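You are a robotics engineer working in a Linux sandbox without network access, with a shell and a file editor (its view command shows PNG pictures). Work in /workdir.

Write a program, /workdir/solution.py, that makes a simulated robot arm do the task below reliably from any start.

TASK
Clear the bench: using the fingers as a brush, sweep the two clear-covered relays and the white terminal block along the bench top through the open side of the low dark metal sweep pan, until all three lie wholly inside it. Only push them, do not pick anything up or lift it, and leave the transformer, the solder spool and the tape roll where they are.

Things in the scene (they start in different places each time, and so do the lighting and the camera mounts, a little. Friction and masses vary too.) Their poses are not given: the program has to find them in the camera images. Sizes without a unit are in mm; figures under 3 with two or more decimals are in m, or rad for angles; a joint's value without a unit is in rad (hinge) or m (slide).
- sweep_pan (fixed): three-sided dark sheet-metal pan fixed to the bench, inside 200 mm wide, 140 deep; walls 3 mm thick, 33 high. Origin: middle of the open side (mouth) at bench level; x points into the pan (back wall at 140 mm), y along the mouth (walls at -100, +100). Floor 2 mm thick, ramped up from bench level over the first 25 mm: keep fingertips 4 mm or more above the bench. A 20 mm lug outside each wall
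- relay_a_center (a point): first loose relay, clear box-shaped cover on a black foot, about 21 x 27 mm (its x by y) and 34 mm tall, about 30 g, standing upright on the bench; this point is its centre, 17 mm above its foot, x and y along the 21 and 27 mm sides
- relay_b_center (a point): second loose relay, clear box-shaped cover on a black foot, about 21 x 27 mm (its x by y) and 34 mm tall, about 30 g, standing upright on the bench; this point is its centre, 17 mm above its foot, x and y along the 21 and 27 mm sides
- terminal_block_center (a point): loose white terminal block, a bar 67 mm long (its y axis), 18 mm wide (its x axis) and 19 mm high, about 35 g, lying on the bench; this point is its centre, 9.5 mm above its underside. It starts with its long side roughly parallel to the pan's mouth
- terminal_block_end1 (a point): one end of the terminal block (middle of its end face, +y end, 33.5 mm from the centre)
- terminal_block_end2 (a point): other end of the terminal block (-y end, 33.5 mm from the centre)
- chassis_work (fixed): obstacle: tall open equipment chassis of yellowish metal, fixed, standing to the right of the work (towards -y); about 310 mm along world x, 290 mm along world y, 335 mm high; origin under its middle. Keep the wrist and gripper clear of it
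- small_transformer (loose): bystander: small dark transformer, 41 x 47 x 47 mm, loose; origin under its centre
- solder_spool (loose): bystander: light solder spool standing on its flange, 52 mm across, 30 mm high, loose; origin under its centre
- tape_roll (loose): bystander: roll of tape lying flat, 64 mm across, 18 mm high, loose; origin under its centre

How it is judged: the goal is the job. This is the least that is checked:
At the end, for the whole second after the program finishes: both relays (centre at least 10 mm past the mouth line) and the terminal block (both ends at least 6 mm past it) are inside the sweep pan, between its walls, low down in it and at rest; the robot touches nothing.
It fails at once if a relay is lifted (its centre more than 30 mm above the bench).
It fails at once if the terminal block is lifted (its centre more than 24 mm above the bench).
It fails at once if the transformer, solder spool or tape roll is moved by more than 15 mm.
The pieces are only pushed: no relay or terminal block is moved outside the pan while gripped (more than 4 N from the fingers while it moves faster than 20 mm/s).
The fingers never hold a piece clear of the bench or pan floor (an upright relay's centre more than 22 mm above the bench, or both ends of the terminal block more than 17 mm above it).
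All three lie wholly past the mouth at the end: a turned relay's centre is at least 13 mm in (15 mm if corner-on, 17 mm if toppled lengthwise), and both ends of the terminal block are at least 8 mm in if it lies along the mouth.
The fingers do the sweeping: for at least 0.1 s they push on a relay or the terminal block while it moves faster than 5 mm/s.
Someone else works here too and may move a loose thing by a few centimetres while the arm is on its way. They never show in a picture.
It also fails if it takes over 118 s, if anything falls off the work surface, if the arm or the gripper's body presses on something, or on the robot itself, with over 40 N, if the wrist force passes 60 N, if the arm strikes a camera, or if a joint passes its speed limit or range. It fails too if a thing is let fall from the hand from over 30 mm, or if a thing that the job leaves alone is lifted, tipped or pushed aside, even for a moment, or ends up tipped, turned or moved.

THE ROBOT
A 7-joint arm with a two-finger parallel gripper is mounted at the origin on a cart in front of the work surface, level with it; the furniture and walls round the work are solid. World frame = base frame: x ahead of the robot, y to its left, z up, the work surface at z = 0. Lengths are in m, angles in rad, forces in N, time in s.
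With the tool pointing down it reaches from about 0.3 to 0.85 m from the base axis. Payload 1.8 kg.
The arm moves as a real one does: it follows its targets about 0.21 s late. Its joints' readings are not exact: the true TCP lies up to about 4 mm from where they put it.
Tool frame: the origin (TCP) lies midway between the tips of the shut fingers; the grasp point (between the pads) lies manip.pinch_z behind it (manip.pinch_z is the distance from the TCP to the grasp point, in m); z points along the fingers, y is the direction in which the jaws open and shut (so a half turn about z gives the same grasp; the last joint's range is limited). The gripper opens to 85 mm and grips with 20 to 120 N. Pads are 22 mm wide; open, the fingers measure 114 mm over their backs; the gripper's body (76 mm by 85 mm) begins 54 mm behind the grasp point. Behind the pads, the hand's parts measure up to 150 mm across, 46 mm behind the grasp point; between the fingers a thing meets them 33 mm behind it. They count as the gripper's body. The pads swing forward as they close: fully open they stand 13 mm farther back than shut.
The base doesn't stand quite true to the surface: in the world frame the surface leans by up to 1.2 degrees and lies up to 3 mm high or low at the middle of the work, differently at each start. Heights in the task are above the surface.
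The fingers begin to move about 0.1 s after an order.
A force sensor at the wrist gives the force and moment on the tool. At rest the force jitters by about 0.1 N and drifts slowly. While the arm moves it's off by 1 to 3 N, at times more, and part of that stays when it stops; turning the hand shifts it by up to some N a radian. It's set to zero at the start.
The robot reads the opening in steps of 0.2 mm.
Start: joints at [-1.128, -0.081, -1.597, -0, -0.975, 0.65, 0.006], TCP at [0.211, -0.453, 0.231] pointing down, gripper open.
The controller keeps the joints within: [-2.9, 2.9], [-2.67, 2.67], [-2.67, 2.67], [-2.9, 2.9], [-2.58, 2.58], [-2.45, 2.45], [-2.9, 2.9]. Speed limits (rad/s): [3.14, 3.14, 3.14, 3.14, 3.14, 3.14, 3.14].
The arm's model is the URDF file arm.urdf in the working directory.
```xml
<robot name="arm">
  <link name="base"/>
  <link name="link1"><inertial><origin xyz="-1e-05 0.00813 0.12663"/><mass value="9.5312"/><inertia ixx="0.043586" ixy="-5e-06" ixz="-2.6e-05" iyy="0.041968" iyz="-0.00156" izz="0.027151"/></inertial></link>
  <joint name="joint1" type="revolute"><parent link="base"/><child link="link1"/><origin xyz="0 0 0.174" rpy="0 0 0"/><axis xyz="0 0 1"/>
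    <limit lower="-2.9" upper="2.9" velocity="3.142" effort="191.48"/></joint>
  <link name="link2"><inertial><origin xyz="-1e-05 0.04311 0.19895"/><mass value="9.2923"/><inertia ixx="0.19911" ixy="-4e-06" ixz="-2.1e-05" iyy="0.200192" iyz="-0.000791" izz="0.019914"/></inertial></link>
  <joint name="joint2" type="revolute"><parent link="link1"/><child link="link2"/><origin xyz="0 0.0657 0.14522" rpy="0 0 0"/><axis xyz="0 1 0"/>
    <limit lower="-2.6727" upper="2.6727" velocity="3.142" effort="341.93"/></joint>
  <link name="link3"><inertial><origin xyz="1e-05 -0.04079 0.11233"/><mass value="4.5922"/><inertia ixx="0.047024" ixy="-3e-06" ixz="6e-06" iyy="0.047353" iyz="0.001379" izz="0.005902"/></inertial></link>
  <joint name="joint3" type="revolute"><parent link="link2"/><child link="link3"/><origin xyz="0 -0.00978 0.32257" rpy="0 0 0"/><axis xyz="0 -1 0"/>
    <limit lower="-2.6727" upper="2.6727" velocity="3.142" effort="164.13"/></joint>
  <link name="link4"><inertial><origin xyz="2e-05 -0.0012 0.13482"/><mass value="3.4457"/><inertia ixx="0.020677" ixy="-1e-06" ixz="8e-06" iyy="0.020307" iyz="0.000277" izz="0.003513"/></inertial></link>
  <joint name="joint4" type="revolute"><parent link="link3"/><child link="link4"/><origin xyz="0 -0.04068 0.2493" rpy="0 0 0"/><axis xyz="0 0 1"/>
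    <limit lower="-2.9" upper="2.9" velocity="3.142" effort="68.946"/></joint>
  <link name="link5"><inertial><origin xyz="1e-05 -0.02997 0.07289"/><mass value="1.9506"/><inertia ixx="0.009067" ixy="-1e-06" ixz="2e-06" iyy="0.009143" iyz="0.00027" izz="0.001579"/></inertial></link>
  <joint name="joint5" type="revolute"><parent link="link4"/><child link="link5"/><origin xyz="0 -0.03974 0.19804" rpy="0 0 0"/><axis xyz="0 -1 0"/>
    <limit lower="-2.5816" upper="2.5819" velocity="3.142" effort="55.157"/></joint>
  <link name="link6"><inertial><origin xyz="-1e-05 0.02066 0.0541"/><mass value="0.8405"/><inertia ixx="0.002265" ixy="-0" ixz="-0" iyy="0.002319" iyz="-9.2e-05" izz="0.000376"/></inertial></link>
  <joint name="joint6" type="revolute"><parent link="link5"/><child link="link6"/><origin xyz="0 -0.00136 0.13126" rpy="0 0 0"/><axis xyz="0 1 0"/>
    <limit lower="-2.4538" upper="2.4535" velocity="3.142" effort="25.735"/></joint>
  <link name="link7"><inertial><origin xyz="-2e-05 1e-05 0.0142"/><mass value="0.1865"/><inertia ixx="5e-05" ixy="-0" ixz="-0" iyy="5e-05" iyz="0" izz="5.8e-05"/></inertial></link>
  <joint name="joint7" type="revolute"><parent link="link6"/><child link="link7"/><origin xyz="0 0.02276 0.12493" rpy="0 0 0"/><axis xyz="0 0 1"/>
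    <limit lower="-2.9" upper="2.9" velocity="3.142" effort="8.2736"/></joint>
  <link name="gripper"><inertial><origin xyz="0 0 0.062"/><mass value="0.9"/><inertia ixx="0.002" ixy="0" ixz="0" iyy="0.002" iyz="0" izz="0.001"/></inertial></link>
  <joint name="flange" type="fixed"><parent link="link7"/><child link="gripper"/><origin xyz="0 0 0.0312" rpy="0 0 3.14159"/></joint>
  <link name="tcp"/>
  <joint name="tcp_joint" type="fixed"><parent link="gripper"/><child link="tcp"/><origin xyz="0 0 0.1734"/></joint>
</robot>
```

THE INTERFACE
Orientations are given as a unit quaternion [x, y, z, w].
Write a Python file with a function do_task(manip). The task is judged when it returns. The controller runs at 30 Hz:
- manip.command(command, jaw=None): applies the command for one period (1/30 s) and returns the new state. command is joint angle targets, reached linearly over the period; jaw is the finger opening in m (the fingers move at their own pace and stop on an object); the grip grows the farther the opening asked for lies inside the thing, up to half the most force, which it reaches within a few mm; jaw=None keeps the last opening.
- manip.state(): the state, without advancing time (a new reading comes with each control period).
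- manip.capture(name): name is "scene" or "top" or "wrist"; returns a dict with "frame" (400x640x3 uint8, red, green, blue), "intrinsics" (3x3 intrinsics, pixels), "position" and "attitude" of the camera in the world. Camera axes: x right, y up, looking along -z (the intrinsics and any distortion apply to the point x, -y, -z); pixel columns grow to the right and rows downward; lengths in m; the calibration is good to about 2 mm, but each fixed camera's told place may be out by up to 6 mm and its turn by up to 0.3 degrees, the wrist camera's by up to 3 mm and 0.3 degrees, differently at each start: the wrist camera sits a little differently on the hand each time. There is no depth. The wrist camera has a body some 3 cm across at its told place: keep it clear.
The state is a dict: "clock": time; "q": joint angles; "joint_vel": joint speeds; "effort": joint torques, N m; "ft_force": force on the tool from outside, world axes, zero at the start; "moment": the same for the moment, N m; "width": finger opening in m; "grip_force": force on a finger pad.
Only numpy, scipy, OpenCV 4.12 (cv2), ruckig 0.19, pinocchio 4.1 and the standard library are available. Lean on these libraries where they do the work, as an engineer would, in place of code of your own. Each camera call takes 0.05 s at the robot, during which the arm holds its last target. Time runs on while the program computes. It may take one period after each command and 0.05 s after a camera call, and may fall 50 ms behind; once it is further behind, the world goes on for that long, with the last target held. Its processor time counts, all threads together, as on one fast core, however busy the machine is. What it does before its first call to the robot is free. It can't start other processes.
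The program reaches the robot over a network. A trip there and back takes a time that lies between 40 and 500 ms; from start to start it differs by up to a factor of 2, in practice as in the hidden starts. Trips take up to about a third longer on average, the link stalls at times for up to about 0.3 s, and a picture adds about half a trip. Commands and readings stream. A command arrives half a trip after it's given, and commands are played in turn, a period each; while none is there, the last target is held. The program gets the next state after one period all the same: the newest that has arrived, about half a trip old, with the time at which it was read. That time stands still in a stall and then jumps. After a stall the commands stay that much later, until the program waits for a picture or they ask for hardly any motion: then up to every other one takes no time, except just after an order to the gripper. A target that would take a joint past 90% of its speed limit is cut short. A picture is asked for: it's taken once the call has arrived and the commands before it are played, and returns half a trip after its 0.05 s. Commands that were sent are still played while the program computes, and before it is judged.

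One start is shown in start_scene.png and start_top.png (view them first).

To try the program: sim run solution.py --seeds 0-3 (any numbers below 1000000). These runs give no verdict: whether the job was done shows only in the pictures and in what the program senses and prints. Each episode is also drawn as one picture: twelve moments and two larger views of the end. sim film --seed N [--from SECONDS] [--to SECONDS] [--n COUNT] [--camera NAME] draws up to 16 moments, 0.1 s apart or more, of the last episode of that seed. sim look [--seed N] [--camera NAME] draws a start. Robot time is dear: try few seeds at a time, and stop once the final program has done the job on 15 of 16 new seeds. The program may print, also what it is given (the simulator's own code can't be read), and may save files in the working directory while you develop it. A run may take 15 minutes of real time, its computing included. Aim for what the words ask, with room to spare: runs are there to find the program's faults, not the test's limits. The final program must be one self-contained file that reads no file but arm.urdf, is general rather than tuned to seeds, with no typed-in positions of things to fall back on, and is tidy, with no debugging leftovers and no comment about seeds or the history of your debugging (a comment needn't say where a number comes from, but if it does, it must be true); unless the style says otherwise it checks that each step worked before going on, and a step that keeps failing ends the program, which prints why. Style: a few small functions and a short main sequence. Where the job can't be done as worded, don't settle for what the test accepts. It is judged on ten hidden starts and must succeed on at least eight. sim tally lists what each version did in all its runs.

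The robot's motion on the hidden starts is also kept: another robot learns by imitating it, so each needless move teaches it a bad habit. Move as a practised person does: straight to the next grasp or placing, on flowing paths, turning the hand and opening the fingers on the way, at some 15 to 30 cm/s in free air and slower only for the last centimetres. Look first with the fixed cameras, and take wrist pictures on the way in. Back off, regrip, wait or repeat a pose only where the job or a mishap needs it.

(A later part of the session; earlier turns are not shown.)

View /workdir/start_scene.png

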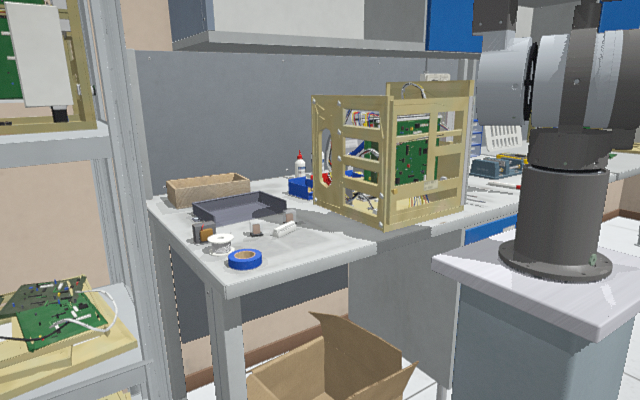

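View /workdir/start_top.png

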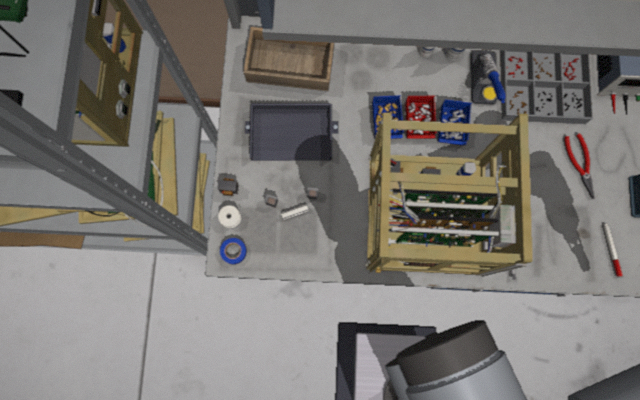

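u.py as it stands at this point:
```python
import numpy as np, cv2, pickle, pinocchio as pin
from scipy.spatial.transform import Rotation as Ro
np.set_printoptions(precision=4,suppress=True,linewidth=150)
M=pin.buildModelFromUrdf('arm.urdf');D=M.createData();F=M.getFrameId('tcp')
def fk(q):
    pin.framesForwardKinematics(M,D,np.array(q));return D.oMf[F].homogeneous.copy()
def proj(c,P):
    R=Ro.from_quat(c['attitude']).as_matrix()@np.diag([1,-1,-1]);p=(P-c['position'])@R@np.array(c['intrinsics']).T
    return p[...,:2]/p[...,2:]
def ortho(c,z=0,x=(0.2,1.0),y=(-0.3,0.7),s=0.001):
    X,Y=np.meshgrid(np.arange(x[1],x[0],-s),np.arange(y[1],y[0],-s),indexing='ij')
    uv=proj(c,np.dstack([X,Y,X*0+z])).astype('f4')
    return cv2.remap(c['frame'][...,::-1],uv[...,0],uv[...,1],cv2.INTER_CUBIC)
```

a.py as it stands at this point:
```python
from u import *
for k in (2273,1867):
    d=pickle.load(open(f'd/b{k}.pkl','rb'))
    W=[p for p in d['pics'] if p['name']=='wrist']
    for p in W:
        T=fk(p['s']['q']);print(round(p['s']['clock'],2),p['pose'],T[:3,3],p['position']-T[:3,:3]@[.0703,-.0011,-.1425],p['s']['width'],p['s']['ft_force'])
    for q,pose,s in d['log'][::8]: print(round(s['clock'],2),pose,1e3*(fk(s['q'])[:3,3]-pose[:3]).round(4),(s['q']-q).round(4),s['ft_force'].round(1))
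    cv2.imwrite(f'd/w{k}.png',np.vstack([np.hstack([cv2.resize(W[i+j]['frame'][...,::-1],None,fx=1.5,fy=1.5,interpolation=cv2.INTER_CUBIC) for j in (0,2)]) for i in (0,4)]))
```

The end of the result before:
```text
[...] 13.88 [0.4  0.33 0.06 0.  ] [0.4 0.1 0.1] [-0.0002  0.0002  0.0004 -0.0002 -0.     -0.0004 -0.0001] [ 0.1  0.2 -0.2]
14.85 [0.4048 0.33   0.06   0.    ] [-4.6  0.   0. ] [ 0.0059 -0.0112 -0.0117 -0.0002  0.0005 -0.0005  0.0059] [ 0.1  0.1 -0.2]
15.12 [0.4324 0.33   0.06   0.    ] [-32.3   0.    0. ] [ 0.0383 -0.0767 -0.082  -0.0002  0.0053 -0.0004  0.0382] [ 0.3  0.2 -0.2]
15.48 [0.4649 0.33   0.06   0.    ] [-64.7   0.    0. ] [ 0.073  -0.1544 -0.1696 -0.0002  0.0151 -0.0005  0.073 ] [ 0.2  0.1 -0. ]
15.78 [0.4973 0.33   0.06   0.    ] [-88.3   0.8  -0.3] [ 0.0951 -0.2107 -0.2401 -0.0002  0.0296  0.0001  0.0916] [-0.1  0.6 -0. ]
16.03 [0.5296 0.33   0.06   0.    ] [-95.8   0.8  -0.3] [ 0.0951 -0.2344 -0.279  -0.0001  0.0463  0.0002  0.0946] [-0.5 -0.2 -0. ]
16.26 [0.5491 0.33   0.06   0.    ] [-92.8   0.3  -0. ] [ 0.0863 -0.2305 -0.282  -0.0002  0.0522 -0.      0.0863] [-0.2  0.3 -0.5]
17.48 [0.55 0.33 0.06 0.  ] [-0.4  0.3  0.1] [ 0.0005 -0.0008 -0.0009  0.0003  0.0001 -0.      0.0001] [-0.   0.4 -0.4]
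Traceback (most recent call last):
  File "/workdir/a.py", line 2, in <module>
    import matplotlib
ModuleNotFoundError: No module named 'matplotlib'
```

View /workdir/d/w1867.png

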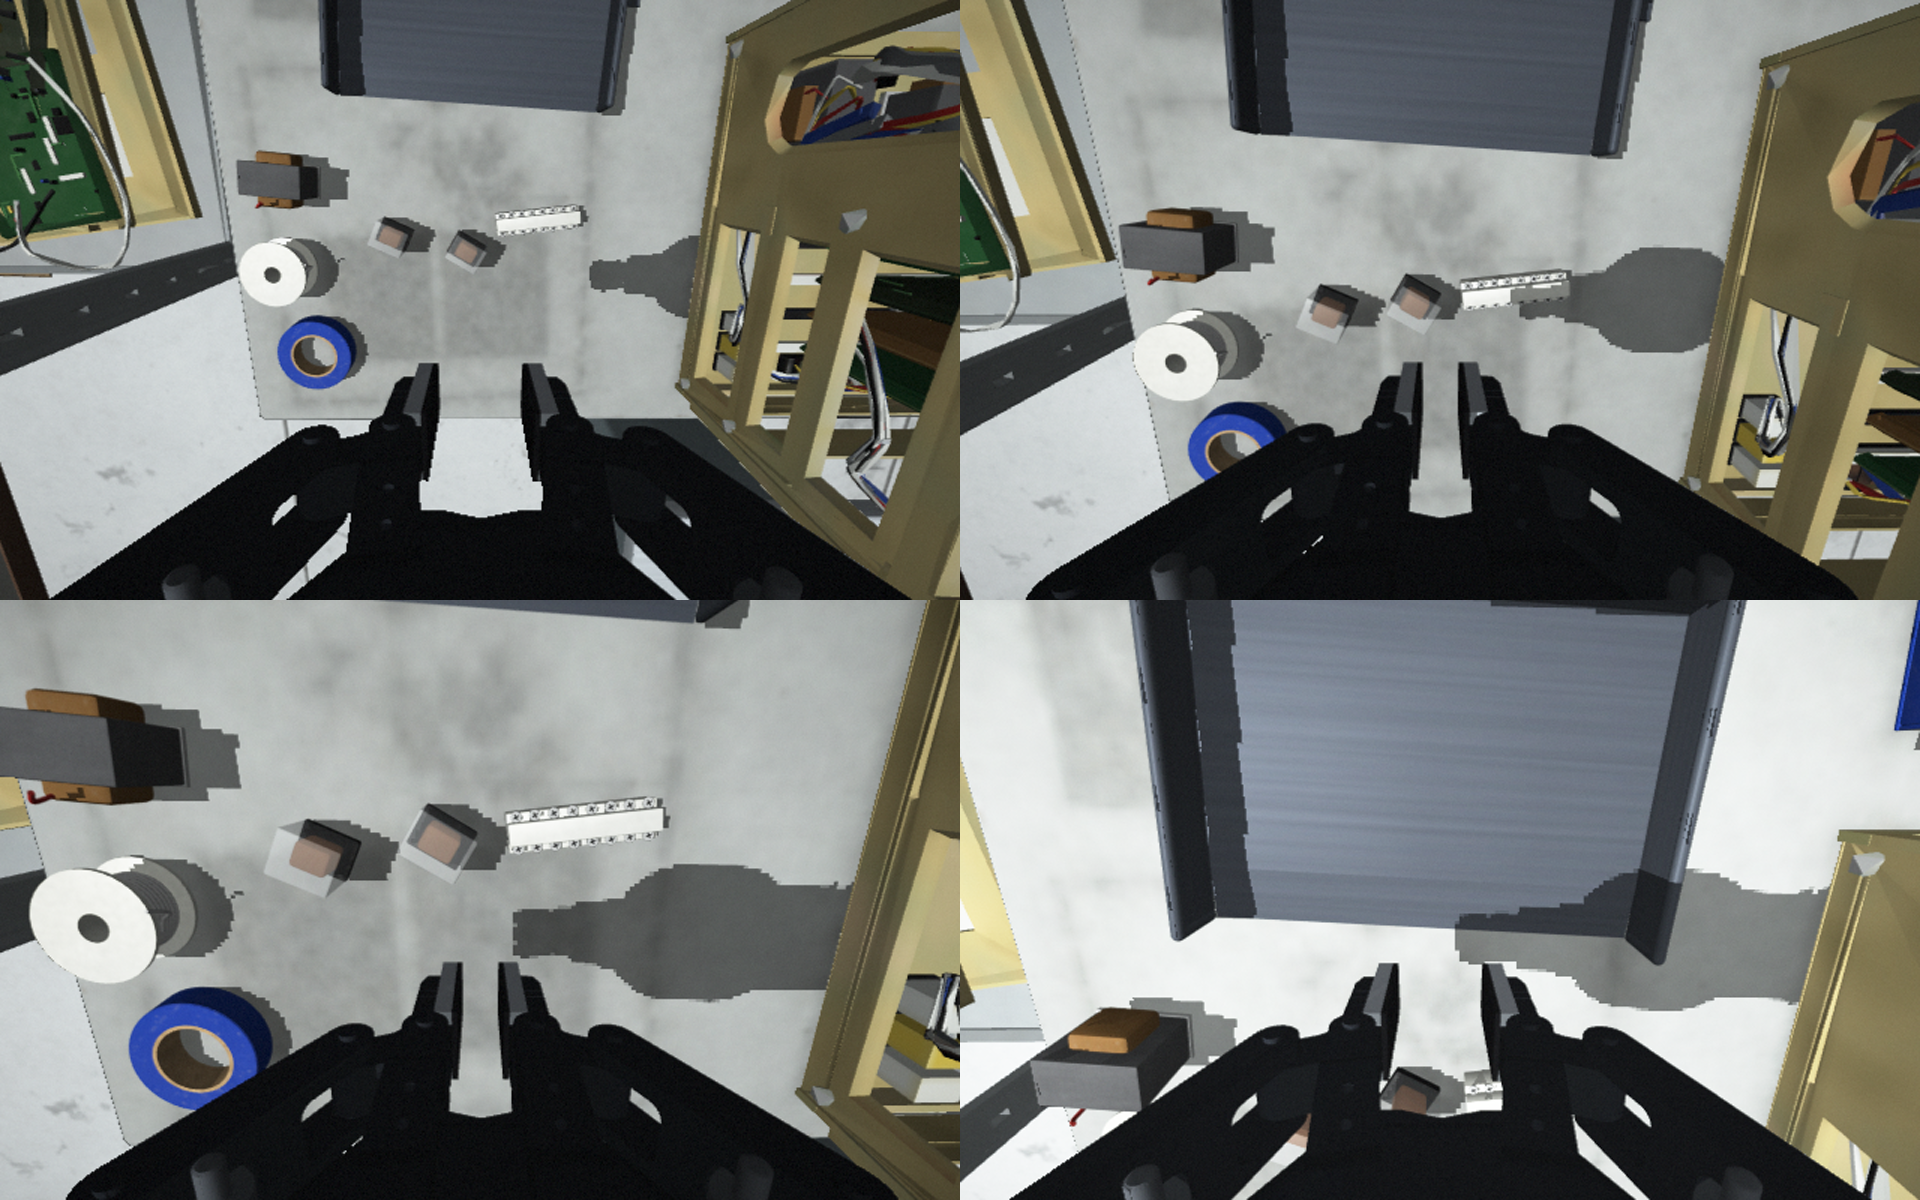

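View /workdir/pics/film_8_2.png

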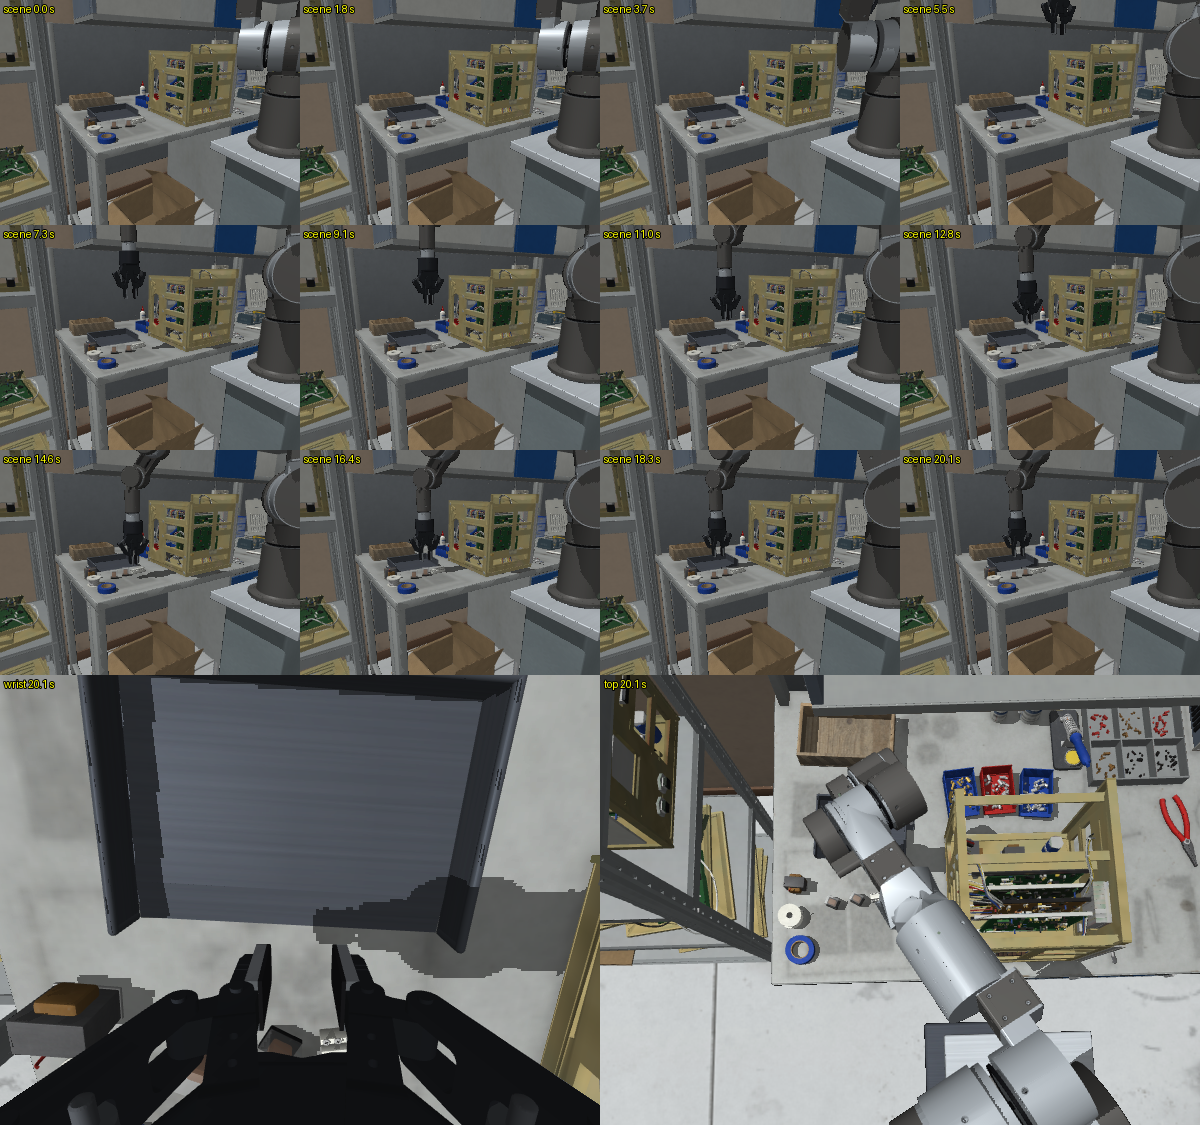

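```bash
cd /workdir; cat > a.py <<'E'
from u import *
o=[]
for k in (2273,1867):
    d=pickle.load(open(f'd/b{k}.pkl','rb'))
    t=[p for p in d['pics'] if p['name']=='top'][1]
    im=ortho(t,z=0.46,x=(.2,.7),y=(0.05,.55),s=.0005)
    fk(t['s']['q']);pin.forwardKinematics(M,D,t['s']['q'])
    for j in (5,6):
        p=D.oMi[j].translation;print(j,p)
        cv2.circle(im,(int((.55-p[1])/.0005),int((.7-p[0])/.0005)),4,(0,0,255),-1)
    for i in range(0,1000,100):
        cv2.line(im,(i,0),(i,1000),(0,255,0),1);cv2.putText(im,f'{0.55-i/2000:.2f}',(i+2,12),0,.45,(0,0,255))
        cv2.line(im,(0,i),(1000,i),(0,255,0),1);cv2.putText(im,f'{.7-i/2000:.2f}',(2,i-2),0,.45,(0,0,255))
    o.append(im)
cv2.imwrite('d/o.png',np.hstack(o))
E
python3 a.py; sim film --seed 2 --from 17 --to 18 --n 1 --camera scene
```

View /workdir/d/o.png

```text
5 [0.4083 0.266  0.564 ]
6 [0.4734 0.3116 0.4595]
5 [0.4083 0.266  0.564 ]
6 [0.4734 0.3116 0.4595]
picture: /workdir/pics/part_0_2.png
```

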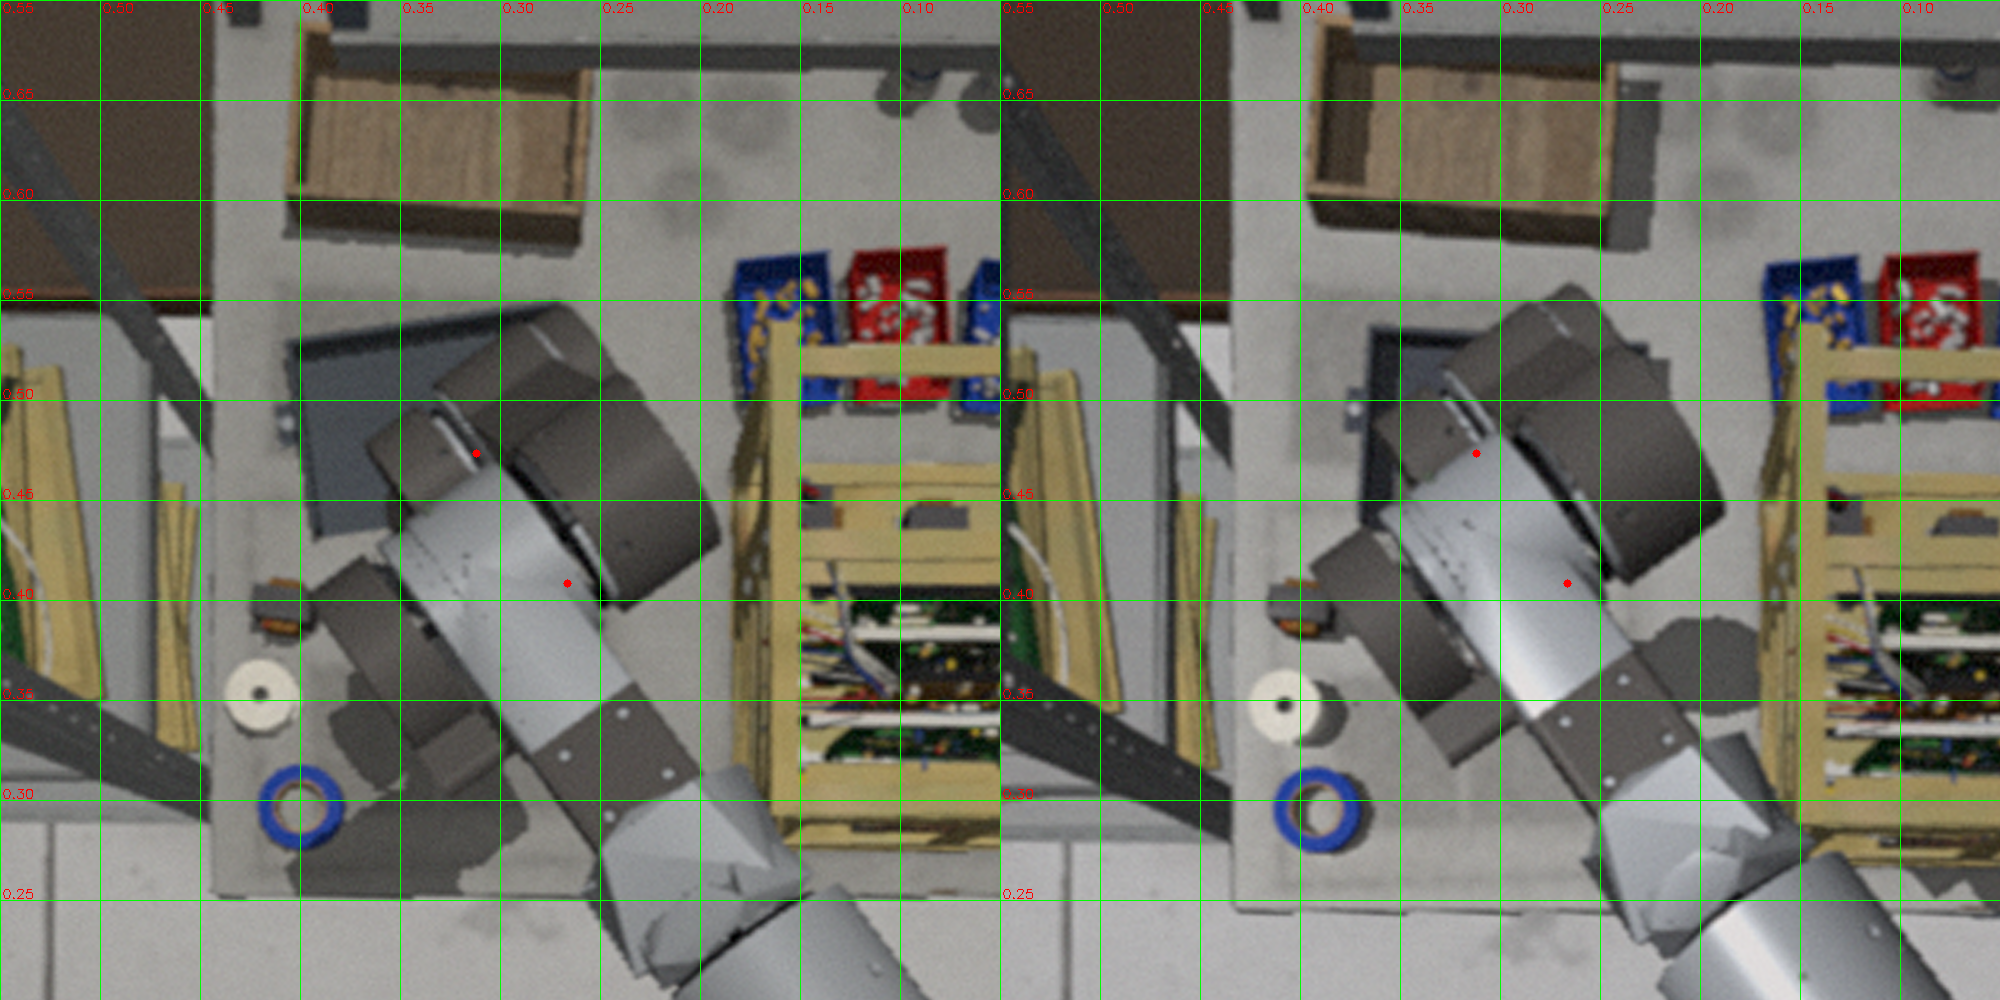

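```bash
cd /workdir; cat > a.py <<'E'
from u import *
o=[]
for k in (2273,1867):
    d=pickle.load(open(f'd/b{k}.pkl','rb'))
    W=[p['frame'][...,::-1] for p in d['pics'] if p['name']=='wrist']
    z=lambda a,s:cv2.resize(a,None,fx=s,fy=s,interpolation=cv2.INTER_NEAREST)
    o.append(np.hstack([z(W[5][90:290,160:480],3),z(W[7][150:300,100:220],4),z(W[7][110:260,400:520],4)]))
    o.append(z(W[3][0:130,0:640],3))
cv2.imwrite('d/o.png',np.vstack(o))
E
python3 a.py
```

View /workdir/d/o.png

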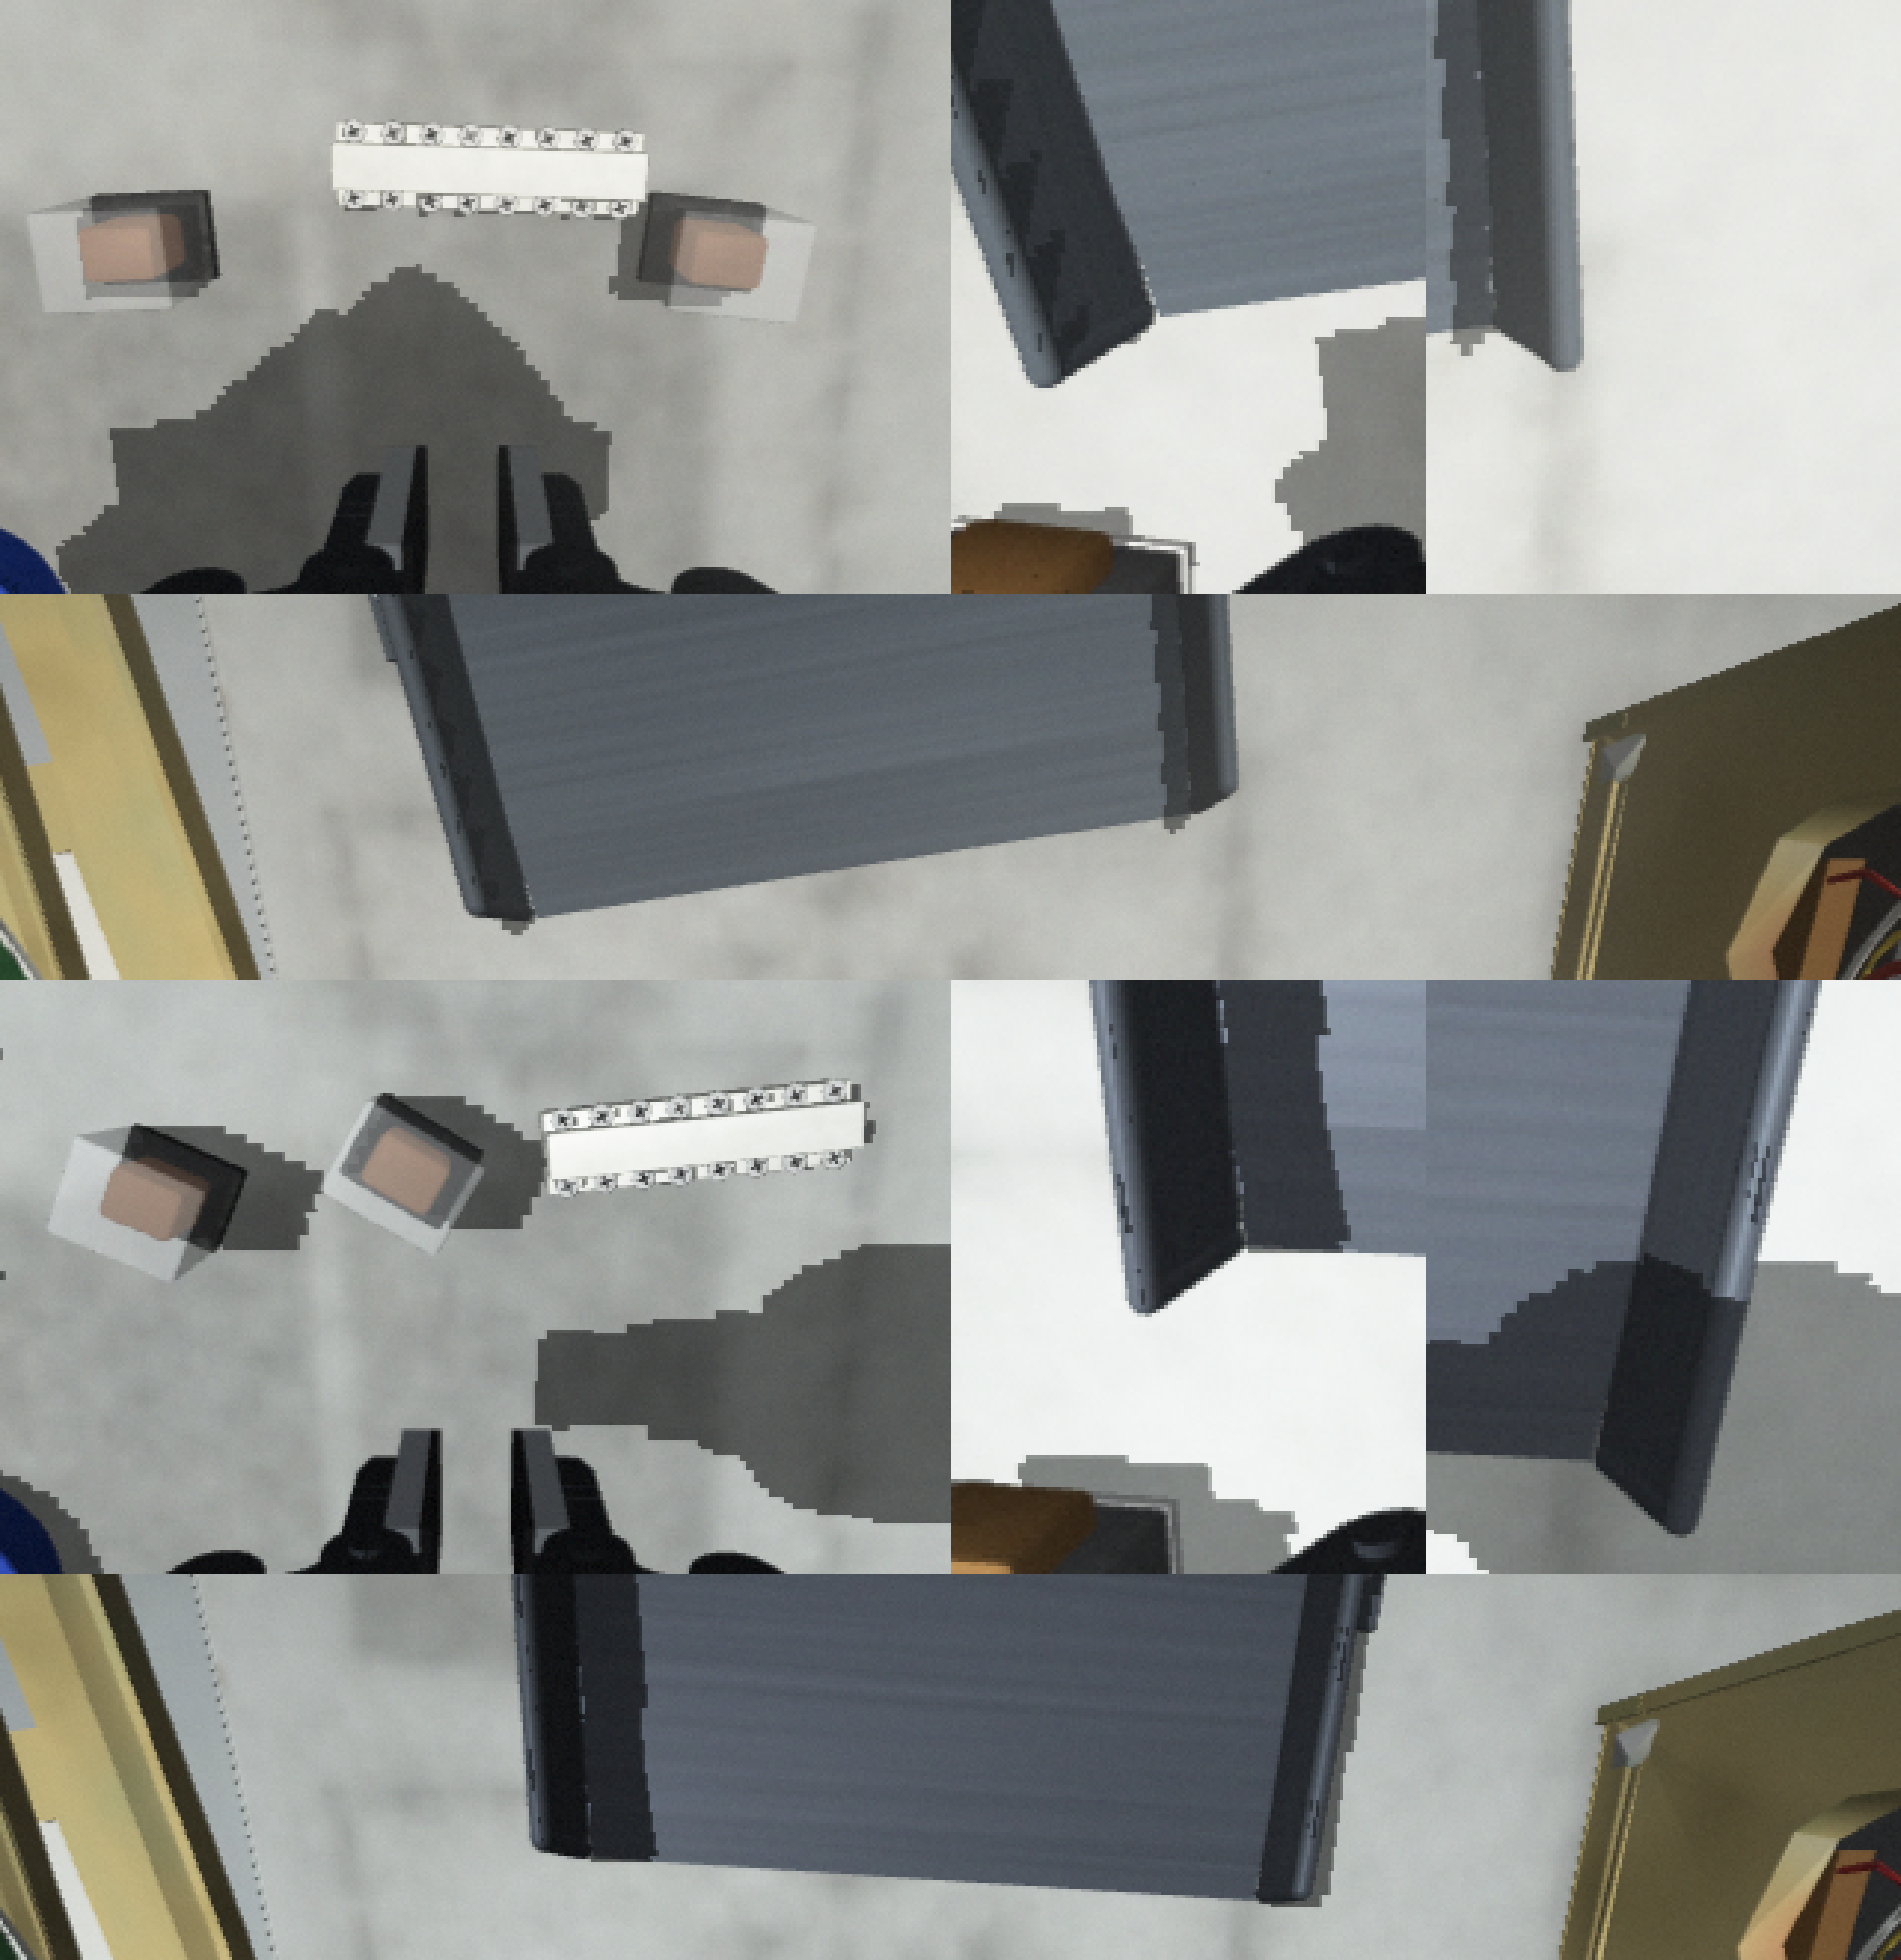

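```bash
cd /workdir; for s in $(seq 12 35); do sim look --seed $s --camera top >/dev/null; done; ls pics | head -50 | tr '\n' ' '
cat > a.py <<'E'
from u import *
o=[]
for k,c in ((2273,None),(1867,None)):
    d=pickle.load(open(f'd/b{k}.pkl','rb'))
    W=[p for p in d['pics'] if p['name']=='wrist']
    r=[]
    for i in (1,3,5):
        im=ortho(W[i],z=.015,x=(.42,.52),y=(.23,.39),s=.00025)
        r.append(im)
    o.append(np.hstack(r))
r=[]
for n in (0,1):
    d=pickle.load(open(f'd/p{n}.pkl','rb'))
    r.append(cv2.resize(d['wrist']['frame'][220:340,160:480,::-1],None,fx=3,fy=3,interpolation=cv2.INTER_NEAREST))
o.append(np.hstack(r))
cv2.imwrite('d/o.png',np.vstack([a[:,:1920] for a in o]))
E
python3 a.py
```

View /workdir/d/o.png

```text
film_8_1.png film_8_2.png look_1.png look_10.png look_11.png look_12.png look_13.png look_14.png look_15.png look_16.png look_17.png look_18.png look_19.png look_2.png look_20.png look_21.png look_22.png look_23.png look_24.png look_25.png look_26.png look_27.png look_28.png look_29.png look_3.png look_30.png look_31.png look_32.png look_33.png look_34.png look_35.png look_36.png look_4.png look_5.png look_6.png look_7.png look_8.png look_9.png part_0_2.png
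```

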